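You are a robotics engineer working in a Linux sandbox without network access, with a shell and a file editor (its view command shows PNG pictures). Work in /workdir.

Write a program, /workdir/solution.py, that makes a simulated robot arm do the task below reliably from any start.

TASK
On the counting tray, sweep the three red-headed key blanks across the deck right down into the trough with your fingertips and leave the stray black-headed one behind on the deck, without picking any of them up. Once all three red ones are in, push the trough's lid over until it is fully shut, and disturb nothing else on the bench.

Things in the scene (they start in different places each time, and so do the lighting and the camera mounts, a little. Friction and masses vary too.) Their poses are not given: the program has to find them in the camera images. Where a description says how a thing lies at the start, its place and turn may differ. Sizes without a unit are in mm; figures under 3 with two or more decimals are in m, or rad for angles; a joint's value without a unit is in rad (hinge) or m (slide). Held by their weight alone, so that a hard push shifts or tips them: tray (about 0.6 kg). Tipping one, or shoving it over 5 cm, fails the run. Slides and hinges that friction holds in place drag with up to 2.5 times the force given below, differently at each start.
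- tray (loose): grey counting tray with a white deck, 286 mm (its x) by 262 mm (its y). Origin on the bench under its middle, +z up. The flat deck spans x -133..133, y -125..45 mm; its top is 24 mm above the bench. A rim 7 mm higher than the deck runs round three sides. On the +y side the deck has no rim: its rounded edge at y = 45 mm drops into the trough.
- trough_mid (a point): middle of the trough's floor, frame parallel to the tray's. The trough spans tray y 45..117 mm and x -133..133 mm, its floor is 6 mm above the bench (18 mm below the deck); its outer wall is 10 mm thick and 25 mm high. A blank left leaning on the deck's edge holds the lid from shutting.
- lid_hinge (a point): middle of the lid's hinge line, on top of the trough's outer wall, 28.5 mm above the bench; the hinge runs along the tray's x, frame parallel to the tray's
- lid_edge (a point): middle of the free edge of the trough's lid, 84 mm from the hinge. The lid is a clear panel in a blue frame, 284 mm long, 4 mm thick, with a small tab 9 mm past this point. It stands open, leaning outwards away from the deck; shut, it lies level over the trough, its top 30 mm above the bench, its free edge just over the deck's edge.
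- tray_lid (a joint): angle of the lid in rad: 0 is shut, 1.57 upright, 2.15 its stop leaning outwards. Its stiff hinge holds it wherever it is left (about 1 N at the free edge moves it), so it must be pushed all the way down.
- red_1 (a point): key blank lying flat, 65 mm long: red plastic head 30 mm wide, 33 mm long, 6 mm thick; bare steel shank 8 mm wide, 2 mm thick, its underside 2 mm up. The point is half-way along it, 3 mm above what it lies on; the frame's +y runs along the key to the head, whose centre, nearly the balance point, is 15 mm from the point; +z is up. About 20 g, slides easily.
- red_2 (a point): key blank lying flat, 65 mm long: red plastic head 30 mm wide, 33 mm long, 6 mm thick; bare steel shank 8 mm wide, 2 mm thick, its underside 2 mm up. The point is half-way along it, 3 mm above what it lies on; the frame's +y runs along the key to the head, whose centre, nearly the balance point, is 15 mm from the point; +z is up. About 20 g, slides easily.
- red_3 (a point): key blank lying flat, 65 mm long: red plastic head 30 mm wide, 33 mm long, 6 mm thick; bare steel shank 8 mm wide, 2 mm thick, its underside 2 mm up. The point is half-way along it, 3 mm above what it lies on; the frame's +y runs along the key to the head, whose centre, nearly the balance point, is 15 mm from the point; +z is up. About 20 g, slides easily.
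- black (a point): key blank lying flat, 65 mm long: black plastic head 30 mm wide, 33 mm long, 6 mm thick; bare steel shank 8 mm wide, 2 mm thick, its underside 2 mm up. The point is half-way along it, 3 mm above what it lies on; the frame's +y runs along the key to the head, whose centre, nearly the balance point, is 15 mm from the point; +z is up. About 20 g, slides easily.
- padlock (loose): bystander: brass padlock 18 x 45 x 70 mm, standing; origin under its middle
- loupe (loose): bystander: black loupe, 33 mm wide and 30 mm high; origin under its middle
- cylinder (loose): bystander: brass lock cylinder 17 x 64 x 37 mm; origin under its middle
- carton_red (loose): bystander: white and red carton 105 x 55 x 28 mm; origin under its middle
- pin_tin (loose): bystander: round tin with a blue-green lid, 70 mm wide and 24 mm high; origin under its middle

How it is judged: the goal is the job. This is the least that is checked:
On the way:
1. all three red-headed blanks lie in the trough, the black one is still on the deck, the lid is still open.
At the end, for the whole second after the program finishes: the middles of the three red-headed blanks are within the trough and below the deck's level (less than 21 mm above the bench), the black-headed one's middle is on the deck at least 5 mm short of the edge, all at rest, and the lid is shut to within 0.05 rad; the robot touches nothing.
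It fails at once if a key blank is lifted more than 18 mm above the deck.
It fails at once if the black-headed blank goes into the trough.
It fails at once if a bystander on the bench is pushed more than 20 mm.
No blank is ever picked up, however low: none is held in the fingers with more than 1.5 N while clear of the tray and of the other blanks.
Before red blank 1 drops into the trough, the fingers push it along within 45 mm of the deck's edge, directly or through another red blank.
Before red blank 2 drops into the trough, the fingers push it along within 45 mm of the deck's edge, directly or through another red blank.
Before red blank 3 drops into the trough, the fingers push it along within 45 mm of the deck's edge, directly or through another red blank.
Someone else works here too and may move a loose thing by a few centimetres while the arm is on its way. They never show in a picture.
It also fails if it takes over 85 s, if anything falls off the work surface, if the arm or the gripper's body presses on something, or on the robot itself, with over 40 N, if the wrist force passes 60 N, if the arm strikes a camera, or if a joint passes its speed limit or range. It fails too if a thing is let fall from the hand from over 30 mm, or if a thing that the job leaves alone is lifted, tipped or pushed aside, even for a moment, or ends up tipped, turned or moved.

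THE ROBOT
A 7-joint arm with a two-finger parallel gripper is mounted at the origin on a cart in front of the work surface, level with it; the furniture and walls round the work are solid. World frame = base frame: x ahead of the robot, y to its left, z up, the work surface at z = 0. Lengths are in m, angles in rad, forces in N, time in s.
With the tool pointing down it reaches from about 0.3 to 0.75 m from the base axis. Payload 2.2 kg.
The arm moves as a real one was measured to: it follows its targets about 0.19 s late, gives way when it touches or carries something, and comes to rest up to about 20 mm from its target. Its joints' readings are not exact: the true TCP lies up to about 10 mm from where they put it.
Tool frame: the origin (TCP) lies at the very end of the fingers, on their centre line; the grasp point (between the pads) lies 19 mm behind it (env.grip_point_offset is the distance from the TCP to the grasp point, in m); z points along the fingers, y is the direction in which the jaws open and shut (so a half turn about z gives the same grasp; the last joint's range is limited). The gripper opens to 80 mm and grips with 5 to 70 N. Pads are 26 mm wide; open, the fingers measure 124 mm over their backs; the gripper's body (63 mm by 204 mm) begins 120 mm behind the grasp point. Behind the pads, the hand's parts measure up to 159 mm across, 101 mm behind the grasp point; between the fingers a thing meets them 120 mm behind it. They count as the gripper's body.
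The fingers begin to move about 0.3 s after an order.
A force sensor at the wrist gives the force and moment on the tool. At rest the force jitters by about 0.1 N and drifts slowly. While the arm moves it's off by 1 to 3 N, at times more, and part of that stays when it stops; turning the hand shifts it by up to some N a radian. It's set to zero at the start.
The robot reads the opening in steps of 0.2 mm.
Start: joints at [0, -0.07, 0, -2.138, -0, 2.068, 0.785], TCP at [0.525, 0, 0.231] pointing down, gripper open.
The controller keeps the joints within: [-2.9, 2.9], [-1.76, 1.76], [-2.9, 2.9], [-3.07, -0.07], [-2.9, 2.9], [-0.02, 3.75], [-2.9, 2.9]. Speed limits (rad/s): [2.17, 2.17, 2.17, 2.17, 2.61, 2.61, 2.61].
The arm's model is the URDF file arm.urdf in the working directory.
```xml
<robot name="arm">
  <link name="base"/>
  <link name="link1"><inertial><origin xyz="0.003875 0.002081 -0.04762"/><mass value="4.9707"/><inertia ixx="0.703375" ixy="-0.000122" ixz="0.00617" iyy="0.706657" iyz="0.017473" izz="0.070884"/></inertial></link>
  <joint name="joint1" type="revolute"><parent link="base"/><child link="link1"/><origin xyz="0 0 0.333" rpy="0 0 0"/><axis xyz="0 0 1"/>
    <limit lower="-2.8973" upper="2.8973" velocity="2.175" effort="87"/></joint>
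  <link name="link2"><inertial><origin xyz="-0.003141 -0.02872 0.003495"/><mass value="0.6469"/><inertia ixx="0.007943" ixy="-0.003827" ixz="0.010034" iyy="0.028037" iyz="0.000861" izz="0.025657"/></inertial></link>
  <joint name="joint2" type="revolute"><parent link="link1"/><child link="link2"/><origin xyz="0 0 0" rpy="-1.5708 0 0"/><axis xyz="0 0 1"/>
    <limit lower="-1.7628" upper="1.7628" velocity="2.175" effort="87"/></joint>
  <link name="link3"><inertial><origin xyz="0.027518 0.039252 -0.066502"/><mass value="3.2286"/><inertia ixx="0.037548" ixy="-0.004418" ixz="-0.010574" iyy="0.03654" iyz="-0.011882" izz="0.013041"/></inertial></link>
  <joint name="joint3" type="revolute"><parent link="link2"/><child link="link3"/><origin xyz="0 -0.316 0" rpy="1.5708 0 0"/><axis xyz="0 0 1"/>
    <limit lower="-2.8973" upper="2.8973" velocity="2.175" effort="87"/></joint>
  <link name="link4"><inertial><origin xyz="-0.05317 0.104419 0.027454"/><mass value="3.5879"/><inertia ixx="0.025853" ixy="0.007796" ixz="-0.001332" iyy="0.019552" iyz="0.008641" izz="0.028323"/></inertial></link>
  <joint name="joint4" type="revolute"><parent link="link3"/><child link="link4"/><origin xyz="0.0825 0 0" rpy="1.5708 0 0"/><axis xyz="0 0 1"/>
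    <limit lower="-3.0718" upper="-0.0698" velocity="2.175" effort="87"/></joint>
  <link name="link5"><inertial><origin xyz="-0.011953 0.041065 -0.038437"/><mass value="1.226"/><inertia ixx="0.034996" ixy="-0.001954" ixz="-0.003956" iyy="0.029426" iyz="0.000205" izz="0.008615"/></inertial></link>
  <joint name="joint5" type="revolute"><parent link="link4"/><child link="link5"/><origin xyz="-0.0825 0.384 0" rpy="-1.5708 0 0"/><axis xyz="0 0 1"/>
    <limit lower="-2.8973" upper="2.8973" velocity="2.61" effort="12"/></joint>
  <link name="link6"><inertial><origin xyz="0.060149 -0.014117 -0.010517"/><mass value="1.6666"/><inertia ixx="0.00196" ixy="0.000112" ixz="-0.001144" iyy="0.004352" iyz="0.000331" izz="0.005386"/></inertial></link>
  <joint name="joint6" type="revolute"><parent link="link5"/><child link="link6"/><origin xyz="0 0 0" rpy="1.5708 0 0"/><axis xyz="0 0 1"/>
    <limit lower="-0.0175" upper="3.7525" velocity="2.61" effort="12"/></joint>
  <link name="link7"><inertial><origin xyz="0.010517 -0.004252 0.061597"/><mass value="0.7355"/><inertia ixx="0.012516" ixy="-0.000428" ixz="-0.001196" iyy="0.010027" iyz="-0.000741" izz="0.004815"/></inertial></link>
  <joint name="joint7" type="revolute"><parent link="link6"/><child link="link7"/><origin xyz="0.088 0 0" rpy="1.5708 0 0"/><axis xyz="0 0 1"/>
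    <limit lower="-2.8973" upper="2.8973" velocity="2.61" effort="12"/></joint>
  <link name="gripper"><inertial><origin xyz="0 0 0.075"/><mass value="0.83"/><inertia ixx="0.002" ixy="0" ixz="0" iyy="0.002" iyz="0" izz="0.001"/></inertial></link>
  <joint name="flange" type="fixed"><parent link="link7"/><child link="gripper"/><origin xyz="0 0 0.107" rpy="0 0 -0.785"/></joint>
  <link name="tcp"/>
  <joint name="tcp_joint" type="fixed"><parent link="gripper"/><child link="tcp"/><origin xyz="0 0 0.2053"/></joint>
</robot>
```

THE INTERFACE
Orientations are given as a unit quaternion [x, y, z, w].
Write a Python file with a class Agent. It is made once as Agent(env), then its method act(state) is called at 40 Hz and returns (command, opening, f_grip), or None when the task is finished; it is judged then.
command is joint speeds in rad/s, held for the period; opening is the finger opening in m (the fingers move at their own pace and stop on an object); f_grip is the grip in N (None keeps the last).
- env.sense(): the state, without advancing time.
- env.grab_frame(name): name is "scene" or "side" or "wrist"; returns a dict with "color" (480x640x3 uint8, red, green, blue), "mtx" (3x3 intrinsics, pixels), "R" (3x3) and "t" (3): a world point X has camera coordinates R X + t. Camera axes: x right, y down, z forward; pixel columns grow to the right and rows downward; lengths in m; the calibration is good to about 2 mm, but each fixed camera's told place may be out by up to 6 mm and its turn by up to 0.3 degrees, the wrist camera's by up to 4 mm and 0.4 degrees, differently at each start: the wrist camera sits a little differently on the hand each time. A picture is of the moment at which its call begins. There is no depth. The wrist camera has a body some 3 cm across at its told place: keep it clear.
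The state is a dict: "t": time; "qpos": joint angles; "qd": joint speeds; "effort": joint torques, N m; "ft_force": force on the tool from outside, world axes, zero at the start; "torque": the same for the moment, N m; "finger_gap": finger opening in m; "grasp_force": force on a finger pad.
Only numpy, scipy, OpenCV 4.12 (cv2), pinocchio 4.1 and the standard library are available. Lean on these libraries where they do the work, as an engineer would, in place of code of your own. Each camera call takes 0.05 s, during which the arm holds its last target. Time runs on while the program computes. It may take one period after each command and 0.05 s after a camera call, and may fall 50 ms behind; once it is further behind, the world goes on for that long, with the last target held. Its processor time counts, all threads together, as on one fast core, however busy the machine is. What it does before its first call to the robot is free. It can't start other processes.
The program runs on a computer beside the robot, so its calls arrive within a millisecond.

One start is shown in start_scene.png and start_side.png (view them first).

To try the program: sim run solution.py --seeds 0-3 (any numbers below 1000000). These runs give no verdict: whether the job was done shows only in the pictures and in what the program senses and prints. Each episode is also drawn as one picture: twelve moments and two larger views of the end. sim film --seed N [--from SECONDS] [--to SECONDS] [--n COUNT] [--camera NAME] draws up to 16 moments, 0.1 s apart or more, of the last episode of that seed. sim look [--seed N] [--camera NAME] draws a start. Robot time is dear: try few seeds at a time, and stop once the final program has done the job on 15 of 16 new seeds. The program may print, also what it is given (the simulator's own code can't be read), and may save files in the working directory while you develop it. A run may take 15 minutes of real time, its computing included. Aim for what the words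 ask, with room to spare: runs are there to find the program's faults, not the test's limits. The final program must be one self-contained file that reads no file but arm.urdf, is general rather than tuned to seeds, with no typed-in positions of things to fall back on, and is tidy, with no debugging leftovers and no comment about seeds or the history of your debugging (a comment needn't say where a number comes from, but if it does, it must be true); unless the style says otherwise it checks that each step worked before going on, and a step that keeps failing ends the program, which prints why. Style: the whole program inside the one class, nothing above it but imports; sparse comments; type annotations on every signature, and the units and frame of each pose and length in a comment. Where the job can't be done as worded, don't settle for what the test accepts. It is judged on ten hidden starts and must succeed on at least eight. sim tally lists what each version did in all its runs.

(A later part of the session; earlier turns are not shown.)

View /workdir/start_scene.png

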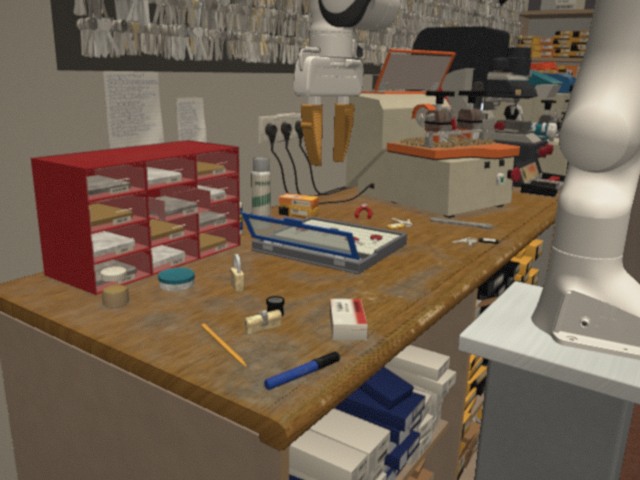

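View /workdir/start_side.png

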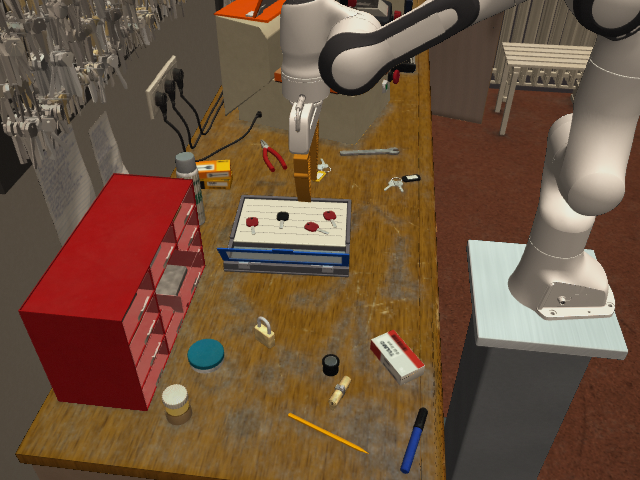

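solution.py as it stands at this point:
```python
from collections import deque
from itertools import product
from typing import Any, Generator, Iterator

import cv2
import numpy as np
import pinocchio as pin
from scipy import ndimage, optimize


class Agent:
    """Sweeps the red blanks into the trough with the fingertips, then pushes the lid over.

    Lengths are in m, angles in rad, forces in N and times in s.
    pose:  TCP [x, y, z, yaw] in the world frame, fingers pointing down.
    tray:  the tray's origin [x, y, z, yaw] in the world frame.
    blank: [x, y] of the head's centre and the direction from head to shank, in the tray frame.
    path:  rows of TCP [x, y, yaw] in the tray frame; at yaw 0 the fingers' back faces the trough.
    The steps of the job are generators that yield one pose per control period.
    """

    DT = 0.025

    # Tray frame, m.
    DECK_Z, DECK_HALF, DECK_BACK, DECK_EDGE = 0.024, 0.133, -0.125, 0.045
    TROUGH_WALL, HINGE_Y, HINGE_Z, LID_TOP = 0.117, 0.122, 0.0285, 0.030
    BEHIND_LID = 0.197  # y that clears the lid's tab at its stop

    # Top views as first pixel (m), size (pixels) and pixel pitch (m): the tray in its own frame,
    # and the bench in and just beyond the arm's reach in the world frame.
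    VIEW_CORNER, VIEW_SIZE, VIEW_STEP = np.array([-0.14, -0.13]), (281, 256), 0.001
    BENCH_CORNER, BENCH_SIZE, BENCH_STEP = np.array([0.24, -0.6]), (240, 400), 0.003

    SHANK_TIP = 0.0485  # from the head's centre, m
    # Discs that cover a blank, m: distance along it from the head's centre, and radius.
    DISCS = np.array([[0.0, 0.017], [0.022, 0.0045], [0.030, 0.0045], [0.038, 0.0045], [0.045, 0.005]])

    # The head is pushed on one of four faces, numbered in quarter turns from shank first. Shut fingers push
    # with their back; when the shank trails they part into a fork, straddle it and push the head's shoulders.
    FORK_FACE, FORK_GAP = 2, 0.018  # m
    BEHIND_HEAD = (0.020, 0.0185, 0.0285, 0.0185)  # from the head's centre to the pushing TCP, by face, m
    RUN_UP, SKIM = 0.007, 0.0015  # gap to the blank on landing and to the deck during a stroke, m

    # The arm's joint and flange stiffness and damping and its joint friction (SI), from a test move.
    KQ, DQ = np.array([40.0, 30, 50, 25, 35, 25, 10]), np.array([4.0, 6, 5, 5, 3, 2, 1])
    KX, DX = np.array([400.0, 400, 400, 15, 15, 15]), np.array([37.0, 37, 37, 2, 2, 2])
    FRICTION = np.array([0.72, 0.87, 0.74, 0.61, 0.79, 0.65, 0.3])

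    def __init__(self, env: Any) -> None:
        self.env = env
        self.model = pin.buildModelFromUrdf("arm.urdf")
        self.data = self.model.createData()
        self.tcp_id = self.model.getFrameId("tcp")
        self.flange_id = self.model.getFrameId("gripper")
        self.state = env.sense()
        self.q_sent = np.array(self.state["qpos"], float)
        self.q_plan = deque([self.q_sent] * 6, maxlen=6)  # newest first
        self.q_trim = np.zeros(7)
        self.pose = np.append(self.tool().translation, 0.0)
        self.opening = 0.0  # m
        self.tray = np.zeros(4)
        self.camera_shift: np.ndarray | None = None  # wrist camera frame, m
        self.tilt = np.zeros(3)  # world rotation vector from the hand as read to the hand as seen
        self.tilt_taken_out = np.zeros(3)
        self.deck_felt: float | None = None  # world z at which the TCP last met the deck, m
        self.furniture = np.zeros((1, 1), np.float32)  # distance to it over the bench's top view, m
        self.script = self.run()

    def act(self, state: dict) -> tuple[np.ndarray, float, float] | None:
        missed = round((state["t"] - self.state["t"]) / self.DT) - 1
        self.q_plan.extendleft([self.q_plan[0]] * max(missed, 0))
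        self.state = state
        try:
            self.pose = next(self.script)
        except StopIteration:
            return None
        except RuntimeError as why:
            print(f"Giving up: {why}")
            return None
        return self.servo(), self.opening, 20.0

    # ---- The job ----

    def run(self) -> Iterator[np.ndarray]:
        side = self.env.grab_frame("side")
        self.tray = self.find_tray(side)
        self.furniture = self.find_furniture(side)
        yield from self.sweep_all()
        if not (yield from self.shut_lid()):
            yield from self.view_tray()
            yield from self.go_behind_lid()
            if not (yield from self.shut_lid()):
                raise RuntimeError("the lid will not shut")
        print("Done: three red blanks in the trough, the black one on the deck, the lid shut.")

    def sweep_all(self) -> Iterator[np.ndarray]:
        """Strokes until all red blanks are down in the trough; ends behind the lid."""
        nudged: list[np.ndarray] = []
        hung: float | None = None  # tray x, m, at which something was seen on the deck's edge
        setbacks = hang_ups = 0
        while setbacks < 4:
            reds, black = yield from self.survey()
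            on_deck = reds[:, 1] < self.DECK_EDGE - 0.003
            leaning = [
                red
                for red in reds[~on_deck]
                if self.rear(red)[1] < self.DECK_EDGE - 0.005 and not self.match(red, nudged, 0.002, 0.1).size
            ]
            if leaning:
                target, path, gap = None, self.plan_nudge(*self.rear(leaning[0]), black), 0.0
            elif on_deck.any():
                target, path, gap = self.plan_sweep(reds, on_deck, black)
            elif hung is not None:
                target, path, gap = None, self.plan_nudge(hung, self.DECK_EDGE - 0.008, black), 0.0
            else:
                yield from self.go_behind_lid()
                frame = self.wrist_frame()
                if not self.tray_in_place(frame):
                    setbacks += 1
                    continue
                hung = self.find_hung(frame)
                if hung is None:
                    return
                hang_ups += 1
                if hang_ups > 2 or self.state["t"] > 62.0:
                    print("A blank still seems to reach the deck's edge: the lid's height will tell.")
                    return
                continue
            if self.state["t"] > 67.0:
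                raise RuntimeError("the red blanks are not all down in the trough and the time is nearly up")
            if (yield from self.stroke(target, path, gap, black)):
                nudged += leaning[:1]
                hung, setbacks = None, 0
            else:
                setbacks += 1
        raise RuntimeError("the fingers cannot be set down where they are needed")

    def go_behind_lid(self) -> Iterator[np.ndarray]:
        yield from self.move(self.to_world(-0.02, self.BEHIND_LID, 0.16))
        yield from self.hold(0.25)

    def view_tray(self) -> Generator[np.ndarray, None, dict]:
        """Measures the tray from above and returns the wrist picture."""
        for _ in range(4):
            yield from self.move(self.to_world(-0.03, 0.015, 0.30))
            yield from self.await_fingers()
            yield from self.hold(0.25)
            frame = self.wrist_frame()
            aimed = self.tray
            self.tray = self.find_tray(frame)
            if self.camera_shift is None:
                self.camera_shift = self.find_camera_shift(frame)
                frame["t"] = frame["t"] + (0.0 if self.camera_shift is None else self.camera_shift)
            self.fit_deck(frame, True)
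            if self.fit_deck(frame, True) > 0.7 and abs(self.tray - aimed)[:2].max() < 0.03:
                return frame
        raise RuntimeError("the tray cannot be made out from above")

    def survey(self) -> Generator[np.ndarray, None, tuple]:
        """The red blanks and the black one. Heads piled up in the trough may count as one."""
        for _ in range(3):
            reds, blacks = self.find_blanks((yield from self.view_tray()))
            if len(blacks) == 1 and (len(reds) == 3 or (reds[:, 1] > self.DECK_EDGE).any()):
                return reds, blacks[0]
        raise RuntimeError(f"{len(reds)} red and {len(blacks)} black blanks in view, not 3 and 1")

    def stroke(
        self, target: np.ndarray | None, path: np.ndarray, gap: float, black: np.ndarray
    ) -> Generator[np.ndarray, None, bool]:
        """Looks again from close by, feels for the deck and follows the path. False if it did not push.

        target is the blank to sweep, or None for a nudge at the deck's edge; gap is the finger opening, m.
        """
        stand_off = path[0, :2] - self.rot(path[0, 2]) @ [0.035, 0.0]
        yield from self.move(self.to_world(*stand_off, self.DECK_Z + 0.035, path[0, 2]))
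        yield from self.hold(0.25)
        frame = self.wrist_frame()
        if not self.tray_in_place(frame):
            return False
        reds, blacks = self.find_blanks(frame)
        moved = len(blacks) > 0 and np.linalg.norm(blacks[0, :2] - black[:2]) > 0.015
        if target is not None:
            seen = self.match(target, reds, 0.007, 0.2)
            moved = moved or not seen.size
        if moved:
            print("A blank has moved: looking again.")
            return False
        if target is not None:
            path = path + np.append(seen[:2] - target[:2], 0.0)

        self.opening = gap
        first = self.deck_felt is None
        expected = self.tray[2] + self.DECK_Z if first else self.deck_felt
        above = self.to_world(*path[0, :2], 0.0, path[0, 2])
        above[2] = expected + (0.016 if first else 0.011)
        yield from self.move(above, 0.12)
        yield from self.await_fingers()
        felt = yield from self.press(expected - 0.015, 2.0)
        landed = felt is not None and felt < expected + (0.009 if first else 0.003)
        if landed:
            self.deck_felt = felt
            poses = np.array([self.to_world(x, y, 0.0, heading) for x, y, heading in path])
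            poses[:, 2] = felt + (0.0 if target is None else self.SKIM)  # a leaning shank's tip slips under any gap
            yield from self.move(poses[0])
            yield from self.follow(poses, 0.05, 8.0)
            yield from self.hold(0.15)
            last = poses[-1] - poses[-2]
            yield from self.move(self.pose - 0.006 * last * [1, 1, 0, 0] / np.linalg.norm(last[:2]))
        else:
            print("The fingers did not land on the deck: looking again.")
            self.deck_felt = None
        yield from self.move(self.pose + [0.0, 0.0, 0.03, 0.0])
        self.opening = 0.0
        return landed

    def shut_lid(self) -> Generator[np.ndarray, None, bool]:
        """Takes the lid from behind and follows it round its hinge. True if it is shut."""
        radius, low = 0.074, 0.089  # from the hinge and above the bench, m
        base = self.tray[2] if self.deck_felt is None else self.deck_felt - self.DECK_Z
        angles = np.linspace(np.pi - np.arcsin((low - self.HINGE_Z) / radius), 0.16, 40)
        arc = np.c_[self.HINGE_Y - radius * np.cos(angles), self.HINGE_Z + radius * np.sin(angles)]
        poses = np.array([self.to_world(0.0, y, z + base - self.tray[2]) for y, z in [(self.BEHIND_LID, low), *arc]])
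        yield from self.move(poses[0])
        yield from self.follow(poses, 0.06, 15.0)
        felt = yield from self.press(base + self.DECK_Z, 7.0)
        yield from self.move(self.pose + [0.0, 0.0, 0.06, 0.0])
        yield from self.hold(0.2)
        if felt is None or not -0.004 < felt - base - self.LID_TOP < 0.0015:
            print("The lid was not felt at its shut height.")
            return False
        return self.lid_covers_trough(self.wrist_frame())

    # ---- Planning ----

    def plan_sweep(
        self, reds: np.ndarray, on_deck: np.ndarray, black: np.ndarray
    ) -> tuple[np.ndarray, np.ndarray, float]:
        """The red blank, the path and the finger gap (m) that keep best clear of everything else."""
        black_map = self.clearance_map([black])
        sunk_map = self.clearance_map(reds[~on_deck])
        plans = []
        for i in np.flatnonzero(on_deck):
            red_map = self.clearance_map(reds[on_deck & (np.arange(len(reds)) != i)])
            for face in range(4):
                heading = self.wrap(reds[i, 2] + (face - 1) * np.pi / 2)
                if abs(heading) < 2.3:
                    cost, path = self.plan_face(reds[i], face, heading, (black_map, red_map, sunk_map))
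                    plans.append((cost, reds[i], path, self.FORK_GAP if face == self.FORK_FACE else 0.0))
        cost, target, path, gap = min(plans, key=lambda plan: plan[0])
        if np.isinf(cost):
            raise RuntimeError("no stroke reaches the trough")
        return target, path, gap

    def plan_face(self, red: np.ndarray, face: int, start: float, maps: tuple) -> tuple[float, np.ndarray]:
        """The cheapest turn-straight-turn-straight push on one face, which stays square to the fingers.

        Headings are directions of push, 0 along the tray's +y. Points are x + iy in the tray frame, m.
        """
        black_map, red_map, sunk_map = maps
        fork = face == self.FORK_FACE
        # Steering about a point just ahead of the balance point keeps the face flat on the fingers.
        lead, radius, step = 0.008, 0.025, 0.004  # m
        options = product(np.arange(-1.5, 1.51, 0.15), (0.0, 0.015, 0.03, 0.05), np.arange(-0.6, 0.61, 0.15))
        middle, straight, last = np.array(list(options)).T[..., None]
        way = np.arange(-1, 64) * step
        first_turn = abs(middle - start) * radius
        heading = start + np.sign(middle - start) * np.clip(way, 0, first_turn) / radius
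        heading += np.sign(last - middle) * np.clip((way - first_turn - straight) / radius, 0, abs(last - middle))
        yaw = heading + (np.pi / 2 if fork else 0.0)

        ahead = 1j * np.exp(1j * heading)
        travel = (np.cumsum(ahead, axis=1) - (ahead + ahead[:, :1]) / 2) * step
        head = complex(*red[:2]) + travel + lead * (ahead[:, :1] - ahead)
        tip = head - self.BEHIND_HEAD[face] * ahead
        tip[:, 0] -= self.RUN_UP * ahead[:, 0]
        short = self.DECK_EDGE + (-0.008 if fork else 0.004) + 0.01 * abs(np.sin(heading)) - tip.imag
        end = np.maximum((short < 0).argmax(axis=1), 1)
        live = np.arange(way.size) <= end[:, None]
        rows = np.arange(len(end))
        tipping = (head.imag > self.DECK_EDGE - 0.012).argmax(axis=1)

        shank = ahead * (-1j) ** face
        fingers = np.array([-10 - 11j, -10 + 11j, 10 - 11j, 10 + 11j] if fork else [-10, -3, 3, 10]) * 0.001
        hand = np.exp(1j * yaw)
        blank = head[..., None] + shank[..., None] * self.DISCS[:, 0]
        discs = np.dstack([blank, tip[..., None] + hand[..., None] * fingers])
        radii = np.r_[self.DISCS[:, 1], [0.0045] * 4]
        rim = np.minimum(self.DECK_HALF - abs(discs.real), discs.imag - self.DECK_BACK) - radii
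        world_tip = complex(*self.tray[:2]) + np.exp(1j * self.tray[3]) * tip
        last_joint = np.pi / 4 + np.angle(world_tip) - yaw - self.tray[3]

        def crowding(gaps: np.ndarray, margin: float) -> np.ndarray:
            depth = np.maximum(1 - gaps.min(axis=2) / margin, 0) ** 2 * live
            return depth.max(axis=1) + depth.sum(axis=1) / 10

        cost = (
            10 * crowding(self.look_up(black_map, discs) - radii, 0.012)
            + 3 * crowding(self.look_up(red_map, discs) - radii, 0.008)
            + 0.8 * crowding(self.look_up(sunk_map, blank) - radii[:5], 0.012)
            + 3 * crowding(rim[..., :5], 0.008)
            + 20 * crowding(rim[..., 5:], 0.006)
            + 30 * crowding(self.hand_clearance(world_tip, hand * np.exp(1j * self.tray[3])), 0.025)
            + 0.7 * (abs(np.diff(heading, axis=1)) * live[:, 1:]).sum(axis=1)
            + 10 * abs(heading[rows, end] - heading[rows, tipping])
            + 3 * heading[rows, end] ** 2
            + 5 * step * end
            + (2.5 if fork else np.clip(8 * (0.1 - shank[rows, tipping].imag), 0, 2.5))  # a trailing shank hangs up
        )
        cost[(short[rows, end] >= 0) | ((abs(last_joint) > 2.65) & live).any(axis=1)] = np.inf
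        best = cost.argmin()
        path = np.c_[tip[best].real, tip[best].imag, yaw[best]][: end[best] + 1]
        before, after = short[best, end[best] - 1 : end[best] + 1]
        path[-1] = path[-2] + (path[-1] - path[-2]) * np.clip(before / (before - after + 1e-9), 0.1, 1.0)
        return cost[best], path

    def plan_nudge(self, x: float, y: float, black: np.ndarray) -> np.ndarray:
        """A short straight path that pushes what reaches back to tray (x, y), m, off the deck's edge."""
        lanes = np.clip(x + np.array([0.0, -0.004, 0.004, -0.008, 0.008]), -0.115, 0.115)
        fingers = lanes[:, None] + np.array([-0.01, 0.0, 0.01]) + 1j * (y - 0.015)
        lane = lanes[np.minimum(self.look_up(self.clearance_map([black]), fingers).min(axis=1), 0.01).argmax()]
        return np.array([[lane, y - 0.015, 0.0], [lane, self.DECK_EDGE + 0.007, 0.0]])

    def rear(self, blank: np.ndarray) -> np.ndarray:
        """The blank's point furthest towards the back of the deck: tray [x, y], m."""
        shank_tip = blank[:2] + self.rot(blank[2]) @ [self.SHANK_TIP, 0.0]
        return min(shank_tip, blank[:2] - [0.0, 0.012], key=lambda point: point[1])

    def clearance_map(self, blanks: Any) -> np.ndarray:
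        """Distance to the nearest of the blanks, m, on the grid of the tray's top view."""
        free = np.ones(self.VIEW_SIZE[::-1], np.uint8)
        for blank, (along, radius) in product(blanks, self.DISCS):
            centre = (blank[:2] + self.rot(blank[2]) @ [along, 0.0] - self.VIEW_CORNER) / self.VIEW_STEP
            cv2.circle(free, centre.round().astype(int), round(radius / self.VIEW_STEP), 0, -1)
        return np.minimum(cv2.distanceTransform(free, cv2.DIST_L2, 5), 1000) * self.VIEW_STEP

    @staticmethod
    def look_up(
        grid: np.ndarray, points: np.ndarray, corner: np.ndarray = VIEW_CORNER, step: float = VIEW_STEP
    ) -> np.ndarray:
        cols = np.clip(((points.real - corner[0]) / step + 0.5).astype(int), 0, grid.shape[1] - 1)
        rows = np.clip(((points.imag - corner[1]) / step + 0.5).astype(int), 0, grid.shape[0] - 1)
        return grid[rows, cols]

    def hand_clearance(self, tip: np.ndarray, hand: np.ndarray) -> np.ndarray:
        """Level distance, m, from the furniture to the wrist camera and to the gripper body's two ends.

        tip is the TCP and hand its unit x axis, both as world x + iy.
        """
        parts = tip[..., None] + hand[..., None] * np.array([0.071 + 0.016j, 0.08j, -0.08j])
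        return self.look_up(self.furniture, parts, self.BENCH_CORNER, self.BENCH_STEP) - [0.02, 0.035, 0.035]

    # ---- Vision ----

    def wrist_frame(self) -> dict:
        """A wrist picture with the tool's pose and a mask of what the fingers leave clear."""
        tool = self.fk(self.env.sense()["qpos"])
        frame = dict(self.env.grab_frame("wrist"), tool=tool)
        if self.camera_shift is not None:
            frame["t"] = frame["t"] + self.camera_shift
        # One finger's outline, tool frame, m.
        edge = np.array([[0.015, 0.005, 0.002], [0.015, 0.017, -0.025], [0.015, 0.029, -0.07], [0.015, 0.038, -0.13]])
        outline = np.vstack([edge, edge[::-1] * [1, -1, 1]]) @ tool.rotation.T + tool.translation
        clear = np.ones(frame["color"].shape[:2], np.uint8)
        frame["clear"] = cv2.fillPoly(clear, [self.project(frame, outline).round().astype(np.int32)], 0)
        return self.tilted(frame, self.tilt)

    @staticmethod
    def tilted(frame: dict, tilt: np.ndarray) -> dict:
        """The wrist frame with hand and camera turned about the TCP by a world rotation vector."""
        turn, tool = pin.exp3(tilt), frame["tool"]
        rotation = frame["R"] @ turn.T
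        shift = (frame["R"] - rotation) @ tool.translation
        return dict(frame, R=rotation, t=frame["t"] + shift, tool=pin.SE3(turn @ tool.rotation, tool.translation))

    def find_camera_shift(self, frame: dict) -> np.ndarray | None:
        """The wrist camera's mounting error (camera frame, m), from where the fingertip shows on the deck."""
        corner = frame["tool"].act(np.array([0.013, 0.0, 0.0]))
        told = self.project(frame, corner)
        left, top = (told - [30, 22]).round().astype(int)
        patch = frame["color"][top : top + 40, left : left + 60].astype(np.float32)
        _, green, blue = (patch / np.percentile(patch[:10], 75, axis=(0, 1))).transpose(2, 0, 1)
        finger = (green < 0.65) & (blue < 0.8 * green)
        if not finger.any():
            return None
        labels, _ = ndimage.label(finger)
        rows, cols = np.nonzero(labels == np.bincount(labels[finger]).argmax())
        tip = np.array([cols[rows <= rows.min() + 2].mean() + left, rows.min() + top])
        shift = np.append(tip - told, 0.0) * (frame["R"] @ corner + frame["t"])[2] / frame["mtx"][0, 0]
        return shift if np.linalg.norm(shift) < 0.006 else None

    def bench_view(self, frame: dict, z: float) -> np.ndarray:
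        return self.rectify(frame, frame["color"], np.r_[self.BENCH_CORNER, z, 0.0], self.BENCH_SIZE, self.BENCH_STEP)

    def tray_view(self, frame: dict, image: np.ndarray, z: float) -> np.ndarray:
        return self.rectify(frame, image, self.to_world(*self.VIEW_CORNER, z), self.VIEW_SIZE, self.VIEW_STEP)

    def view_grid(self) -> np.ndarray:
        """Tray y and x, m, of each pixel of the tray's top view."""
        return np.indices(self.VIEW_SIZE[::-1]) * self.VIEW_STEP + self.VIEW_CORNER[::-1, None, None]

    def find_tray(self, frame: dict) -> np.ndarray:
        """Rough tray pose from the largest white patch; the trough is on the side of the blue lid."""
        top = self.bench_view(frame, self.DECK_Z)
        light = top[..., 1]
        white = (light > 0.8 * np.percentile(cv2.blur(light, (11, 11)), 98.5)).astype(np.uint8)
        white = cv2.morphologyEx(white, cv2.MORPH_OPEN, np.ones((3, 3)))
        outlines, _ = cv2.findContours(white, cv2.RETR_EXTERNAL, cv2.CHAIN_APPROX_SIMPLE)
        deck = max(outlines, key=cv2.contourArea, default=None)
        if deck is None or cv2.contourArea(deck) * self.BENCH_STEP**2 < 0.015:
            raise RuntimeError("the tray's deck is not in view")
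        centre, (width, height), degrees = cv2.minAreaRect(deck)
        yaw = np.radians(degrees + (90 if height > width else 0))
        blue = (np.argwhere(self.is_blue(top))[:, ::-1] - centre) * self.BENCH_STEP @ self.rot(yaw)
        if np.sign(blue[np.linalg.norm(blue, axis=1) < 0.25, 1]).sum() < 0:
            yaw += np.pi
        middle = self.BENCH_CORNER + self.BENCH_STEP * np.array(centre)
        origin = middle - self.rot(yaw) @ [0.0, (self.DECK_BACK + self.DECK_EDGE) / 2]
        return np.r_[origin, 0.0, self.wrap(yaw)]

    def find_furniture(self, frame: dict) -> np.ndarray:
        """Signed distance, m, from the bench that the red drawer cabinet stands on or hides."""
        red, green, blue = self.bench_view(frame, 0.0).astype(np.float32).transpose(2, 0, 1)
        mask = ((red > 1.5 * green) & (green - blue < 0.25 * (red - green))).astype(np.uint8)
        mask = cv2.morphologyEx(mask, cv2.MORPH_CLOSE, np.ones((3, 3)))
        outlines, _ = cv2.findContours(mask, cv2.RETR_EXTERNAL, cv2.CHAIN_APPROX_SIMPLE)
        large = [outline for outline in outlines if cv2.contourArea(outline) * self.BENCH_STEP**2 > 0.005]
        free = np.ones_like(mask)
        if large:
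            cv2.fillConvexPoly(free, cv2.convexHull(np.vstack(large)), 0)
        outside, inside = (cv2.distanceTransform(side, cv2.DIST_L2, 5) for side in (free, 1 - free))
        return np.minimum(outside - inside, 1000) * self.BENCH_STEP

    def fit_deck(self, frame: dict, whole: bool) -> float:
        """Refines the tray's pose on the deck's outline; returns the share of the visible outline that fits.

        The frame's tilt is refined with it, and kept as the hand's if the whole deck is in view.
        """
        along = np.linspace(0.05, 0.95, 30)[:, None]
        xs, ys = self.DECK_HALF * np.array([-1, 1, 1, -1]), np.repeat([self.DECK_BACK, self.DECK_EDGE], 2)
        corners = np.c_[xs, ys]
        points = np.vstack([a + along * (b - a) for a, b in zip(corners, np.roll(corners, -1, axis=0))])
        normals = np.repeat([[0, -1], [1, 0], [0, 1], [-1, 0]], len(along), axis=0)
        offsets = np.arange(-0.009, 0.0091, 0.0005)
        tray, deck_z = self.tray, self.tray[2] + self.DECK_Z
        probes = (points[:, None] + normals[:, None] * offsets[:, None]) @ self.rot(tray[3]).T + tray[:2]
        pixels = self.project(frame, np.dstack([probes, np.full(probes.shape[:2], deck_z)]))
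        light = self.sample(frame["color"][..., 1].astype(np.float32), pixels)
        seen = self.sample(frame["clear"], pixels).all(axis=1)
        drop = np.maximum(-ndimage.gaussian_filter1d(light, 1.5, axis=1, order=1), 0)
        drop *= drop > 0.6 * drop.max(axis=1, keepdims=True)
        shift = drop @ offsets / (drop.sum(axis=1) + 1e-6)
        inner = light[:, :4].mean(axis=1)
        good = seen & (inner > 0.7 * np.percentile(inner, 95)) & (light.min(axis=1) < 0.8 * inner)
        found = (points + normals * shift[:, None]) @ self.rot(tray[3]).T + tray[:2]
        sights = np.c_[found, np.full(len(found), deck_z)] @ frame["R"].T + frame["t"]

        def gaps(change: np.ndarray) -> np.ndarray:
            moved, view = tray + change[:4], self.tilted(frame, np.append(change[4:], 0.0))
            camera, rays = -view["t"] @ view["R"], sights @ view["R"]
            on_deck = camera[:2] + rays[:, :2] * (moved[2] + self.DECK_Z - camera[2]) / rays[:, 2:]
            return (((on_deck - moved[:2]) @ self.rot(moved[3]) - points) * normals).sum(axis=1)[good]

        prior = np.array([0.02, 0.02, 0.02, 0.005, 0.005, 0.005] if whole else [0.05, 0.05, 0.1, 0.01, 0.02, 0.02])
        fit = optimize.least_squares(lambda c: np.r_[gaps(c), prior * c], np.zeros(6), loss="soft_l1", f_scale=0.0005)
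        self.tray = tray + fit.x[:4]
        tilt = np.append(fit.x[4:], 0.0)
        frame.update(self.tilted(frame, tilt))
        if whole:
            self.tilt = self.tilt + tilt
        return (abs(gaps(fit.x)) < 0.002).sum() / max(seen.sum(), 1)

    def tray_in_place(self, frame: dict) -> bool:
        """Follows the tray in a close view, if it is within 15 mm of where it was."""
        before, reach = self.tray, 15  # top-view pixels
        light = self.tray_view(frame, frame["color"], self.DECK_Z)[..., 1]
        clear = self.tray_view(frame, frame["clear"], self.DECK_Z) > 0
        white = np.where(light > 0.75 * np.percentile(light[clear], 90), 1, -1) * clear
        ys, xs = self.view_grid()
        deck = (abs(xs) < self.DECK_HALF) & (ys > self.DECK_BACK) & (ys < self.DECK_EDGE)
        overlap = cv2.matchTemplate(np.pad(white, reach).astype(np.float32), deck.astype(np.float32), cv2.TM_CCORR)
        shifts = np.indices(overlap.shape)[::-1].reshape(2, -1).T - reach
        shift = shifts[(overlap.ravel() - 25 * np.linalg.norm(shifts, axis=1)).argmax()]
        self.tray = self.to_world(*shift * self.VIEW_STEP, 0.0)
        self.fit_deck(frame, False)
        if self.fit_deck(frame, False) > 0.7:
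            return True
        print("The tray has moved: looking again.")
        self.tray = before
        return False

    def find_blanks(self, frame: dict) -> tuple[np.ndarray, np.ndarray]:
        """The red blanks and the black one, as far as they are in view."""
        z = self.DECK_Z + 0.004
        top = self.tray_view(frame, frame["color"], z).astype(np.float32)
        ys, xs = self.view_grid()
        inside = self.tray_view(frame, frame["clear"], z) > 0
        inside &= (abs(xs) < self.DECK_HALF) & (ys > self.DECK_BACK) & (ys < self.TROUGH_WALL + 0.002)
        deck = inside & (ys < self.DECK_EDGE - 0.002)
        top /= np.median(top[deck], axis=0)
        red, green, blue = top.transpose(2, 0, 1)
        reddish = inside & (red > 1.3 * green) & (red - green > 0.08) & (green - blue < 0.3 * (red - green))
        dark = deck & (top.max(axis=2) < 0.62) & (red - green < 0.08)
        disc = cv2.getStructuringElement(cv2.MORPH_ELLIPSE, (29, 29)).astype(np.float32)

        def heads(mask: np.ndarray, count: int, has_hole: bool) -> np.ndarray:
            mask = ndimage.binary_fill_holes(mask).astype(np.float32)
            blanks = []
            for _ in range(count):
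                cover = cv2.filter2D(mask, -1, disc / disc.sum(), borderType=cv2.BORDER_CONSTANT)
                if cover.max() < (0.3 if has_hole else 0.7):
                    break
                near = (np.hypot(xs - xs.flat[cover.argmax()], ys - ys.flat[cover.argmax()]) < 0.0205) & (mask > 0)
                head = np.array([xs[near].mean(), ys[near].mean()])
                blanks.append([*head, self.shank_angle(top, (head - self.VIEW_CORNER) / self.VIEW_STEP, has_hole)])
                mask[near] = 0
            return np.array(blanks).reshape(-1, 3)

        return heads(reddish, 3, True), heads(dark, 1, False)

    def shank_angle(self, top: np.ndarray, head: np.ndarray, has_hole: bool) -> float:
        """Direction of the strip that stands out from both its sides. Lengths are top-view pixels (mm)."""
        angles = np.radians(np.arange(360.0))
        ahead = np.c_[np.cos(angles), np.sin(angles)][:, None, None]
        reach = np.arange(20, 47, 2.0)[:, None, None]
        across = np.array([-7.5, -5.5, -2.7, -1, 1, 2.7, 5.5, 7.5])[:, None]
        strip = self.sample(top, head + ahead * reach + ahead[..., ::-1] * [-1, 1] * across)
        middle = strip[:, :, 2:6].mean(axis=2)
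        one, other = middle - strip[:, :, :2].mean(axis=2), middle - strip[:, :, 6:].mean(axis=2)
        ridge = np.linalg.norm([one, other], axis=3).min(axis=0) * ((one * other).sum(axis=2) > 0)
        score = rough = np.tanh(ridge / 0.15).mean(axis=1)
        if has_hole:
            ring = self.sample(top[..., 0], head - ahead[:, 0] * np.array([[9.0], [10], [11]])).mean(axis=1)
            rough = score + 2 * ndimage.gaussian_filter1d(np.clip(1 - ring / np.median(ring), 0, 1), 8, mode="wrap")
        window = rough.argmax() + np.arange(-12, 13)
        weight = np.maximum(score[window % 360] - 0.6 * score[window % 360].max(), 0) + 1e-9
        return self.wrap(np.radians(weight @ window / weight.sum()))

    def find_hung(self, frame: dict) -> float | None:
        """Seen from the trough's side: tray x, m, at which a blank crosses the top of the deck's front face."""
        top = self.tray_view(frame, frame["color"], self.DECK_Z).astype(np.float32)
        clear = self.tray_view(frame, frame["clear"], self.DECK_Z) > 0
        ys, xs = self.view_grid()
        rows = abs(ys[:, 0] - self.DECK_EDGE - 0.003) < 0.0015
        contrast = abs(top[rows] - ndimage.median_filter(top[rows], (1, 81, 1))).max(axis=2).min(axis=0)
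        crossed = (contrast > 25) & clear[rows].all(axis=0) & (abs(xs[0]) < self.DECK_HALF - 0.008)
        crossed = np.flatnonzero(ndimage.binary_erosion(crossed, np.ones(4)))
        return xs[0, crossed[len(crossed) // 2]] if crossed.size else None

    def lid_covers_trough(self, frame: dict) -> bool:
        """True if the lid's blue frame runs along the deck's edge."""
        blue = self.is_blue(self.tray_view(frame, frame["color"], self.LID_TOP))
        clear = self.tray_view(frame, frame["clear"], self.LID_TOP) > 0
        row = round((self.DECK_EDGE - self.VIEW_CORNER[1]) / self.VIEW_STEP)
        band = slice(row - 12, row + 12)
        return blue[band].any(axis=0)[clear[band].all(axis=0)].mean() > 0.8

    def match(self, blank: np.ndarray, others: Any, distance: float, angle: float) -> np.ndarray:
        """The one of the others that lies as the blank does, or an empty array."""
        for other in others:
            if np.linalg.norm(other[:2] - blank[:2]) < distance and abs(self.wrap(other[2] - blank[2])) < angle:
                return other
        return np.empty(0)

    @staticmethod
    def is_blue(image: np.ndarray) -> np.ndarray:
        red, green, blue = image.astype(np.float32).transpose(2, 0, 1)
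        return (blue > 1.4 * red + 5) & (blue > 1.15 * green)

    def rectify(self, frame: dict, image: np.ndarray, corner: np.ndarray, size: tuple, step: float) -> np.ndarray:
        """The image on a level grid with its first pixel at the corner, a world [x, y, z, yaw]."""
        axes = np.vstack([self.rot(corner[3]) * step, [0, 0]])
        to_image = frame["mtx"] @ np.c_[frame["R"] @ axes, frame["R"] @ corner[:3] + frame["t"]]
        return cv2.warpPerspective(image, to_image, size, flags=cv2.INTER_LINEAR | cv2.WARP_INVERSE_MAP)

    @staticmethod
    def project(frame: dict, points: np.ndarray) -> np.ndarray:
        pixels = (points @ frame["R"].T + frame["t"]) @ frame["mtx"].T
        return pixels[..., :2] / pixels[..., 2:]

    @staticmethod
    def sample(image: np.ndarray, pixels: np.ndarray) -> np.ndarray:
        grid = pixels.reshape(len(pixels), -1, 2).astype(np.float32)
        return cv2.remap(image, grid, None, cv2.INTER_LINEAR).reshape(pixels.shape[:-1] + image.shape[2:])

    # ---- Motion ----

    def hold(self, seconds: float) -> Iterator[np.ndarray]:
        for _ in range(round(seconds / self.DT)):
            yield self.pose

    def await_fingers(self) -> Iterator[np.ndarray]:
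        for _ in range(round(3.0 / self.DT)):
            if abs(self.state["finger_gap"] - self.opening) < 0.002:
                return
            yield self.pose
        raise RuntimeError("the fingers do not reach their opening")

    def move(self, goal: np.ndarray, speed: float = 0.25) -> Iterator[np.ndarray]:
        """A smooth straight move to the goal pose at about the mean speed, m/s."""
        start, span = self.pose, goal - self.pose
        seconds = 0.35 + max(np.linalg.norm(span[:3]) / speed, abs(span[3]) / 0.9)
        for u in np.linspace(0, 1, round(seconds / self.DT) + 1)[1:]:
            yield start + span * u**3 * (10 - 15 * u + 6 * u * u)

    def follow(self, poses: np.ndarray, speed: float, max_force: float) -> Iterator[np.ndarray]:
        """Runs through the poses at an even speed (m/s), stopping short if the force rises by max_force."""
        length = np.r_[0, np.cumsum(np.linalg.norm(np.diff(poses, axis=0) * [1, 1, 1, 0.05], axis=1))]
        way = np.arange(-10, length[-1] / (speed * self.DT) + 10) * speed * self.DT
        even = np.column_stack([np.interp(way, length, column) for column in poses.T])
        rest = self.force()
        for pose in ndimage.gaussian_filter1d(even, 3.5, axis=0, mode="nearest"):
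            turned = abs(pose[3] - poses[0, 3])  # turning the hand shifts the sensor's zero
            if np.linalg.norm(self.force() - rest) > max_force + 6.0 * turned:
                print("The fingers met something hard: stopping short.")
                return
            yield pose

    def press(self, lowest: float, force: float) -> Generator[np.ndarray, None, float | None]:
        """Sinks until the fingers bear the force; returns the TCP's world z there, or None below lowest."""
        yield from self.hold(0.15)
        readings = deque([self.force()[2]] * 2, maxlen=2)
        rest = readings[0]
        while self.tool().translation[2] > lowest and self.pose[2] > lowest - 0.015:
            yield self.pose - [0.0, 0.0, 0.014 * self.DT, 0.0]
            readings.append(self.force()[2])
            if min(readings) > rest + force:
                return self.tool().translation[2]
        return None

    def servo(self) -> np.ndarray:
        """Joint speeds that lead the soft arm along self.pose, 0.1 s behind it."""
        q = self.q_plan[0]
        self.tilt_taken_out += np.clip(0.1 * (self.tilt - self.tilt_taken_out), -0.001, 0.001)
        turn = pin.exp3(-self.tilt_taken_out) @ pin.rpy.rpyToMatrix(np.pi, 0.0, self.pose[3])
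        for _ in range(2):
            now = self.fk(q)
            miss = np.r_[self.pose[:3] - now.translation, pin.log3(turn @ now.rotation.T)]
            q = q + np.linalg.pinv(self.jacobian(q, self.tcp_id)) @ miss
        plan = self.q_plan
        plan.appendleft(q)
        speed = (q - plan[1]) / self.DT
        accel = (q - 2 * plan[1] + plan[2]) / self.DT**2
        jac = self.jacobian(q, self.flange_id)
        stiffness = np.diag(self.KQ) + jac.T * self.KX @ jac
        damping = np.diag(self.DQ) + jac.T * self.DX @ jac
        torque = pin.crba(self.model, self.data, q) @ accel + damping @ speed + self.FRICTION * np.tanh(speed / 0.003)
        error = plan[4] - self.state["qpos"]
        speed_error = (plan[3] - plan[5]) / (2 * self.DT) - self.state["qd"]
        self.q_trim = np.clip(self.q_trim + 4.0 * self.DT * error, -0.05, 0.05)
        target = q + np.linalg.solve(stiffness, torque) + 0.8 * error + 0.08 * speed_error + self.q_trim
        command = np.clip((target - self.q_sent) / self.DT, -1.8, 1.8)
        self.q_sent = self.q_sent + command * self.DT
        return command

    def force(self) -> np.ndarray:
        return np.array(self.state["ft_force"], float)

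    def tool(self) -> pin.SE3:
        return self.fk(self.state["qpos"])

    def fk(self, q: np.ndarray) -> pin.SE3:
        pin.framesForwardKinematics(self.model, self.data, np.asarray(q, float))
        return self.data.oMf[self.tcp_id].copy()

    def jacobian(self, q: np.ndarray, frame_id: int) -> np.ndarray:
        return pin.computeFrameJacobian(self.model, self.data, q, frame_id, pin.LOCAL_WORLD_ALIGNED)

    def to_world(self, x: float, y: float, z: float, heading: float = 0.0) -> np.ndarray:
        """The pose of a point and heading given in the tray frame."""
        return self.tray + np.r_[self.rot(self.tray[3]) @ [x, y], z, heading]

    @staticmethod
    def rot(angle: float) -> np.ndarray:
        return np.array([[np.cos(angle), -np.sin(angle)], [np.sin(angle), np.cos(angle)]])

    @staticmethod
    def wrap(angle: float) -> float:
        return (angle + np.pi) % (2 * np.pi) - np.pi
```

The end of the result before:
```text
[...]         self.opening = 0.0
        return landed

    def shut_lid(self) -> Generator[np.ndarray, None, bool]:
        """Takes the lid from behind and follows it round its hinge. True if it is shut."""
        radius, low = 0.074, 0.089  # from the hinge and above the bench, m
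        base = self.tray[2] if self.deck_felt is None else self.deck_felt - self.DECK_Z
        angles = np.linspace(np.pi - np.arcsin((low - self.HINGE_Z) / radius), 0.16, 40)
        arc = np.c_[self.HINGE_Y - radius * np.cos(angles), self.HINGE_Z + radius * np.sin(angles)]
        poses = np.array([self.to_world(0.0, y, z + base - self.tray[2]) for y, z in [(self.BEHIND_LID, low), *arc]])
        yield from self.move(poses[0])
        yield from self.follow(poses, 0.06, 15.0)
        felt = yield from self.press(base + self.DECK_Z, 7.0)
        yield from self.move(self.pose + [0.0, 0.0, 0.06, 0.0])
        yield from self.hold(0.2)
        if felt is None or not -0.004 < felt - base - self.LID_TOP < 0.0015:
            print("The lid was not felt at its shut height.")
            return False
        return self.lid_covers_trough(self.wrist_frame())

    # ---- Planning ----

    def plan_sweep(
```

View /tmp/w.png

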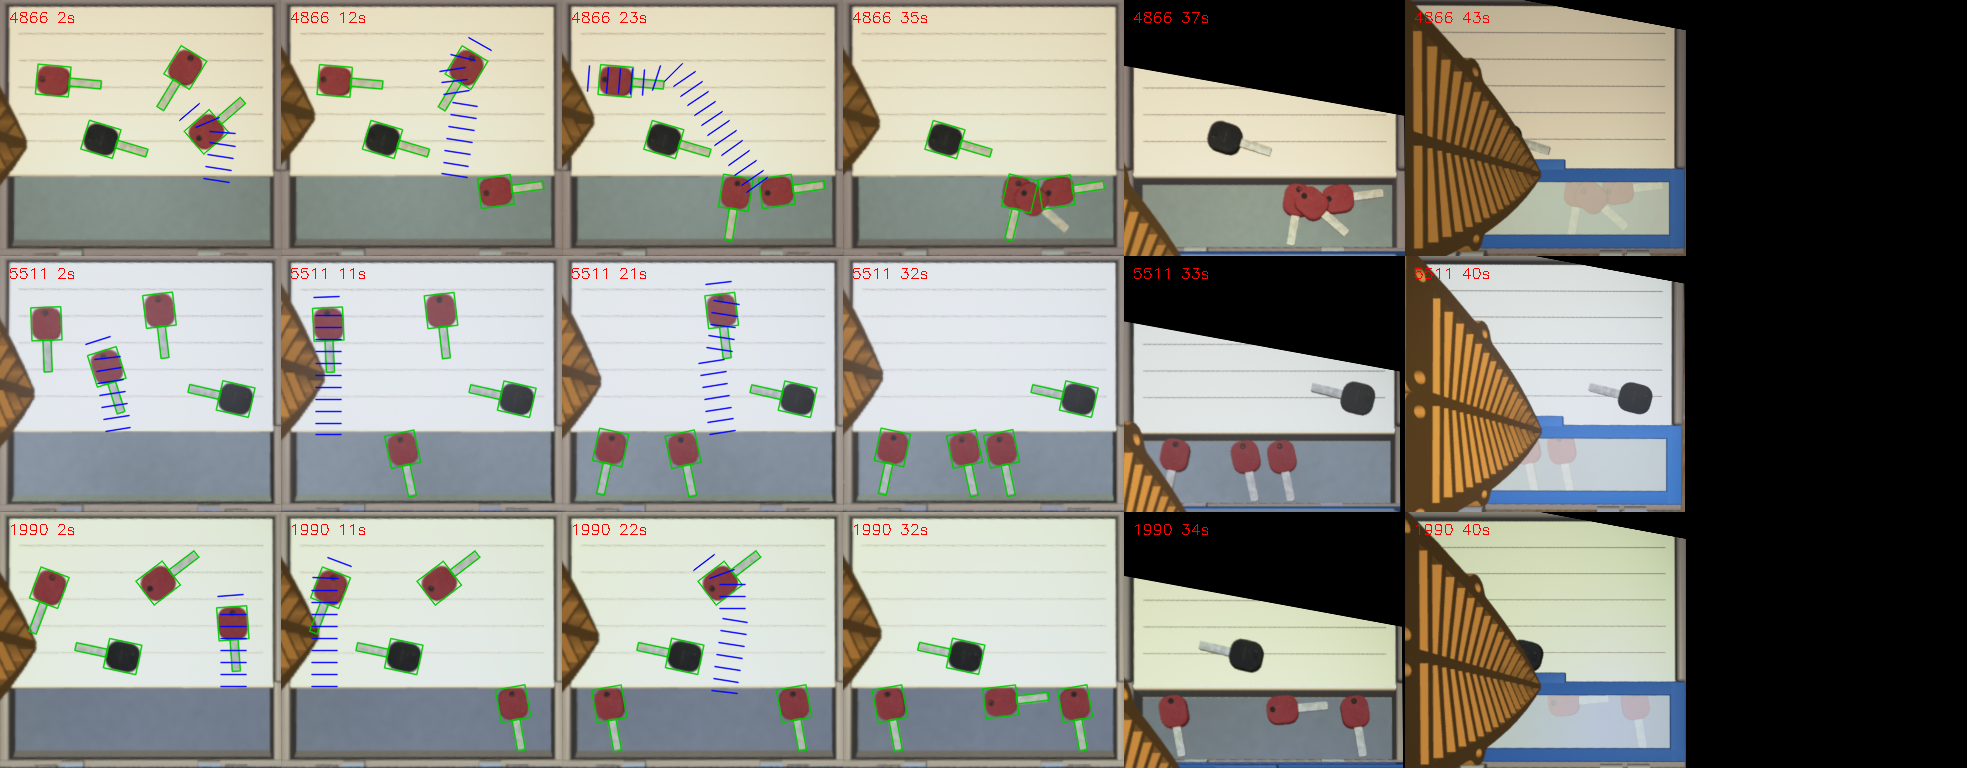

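```bash
cd /workdir; python3 - <<'E'
s=open('solution.py').read()
def rep(a,b):
    global s
    assert s.count(a)==1,a
    s=s.replace(a,b)
rep('(abs(xs[0]) < self.DECK_HALF - 0.008)','(abs(xs[0]) < self.DECK_HALF - 0.012)')
i=s.index('        moved = len(blacks)');j=s.index('        self.opening = gap')
s=s[:i]+'''        if len(blacks) and np.linalg.norm(blacks[0, :2] - black[:2]) > 0.015:
            print("The black blank has moved: looking again.")
            return False
        if target is not None:
            seen = self.match(target, reds, 0.007, 0.2)
            if not seen.size:
                print("The red blank has moved: looking again.")
                return False
            path = path + np.append(seen[:2] - target[:2], 0.0)

'''+s[j:]
rep("# The arm's joint and flange stiffness and damping and its joint friction (SI), from a test move.","# The arm's approximate joint and flange stiffness and damping, and its joint friction (SI units).")
rep('[self.to_world(x, y, 0.0, heading) for x, y, heading in path]','[self.to_world(x, y, 0.0, yaw) for x, y, yaw in path]')
rep('''z: float, heading: float = 0.0) -> np.ndarray:
        """The pose of a point and heading given in the tray frame."""
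        return self.tray + np.r_[self.rot(self.tray[3]) @ [x, y], z, heading]''','''z: float, yaw: float = 0.0) -> np.ndarray:
        """The world pose of a point (m) and yaw given in the tray frame."""
        return self.tray + np.r_[self.rot(self.tray[3]) @ [x, y], z, yaw]''')
open('solution.py','w').write(s)
E
md5sum solution.py; sim run solution.py --seeds 1001-1008
```

```text
2f950b8d1ab3e1e0cea3368f26ba2ddf  solution.py
seed 1001: ran (46.53 s, 1.13 s of it while the program computed)
  peaks (forces smoothed over 0.04 s; joint_speed as a share of its limit): {'wrist_N': 3.71, 'joint_speed': 0.64}
  printed:
    The red blank has moved: looking again.
    The red blank has moved: looking again.
    The red blank has moved: looking again.
    The red blank has moved: looking again.
    Giving up: the fingers cannot be set down where they are needed
seed 1002: ran (41.31 s, 0.81 s of it while the program computed)
  peaks (forces smoothed over 0.04 s; joint_speed as a share of its limit): {'wrist_N': 9.97, 'joint_speed': 0.52}
  printed:
    Done: three red blanks in the trough, the black one on the deck, the lid shut.
seed 1003: ran (52.41 s, 0.71 s of it while the program computed)
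  peaks (forces smoothed over 0.04 s; joint_speed as a share of its limit): {'wrist_N': 9.49, 'joint_speed': 0.63}
  printed:
    Done: three red blanks in the trough, the black one on the deck, the lid shut.
seed 1004: ran (52.45 s, 1.0 s of it while the program computed)
  peaks (forces smoothed over 0.04 s; joint_speed as a share of its limit): {'wrist_N': 9.24, 'joint_speed': 0.54}
  printed:
    Done: three red blanks in the trough, the black one on the deck, the lid shut.
seed 1005: ran (50.17 s, 1.72 s of it while the program computed)
  peaks (forces smoothed over 0.04 s; joint_speed as a share of its limit): {'wrist_N': 10.77, 'joint_speed': 0.61}
  printed:
    Done: three red blanks in the trough, the black one on the deck, the lid shut.
seed 1006: ran (39.91 s, 0.91 s of it while the program computed)
  peaks (forces smoothed over 0.04 s; joint_speed as a share of its limit): {'wrist_N': 9.33, 'joint_speed': 0.41}
  printed:
    Done: three red blanks in the trough, the black one on the deck, the lid shut.
seed 1007: ran (53.61 s, 1.23 s of it while the program computed)
  peaks (forces smoothed over 0.04 s; joint_speed as a share of its limit): {'wrist_N': 9.31, 'joint_speed': 0.63}
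  printed:
    Done: three red blanks in the trough, the black one on the deck, the lid shut.
seed 1008: ran (50.63 s, 0.75 s of it while the program computed)
  peaks (forces smoothed over 0.04 s; joint_speed as a share of its limit): {'wrist_N': 9.6, 'joint_speed': 0.58}
  printed:
    Done: three red blanks in the trough, the black one on the deck, the lid shut.
seed 1001 drawn, picture: /workdir/pics/film_39_1001.png
seed 1002 drawn, picture: /workdir/pics/film_39_1002.png
seed 1003 drawn, picture: /workdir/pics/film_39_1003.png
seed 1004 drawn, picture: /workdir/pics/film_39_1004.png
seed 1005 drawn, picture: /workdir/pics/film_39_1005.png
seed 1006 drawn, picture: /workdir/pics/film_39_1006.png
seed 1007 drawn, picture: /workdir/pics/film_39_1007.png
seed 1008 drawn, picture: /workdir/pics/film_39_1008.png
8 run
```

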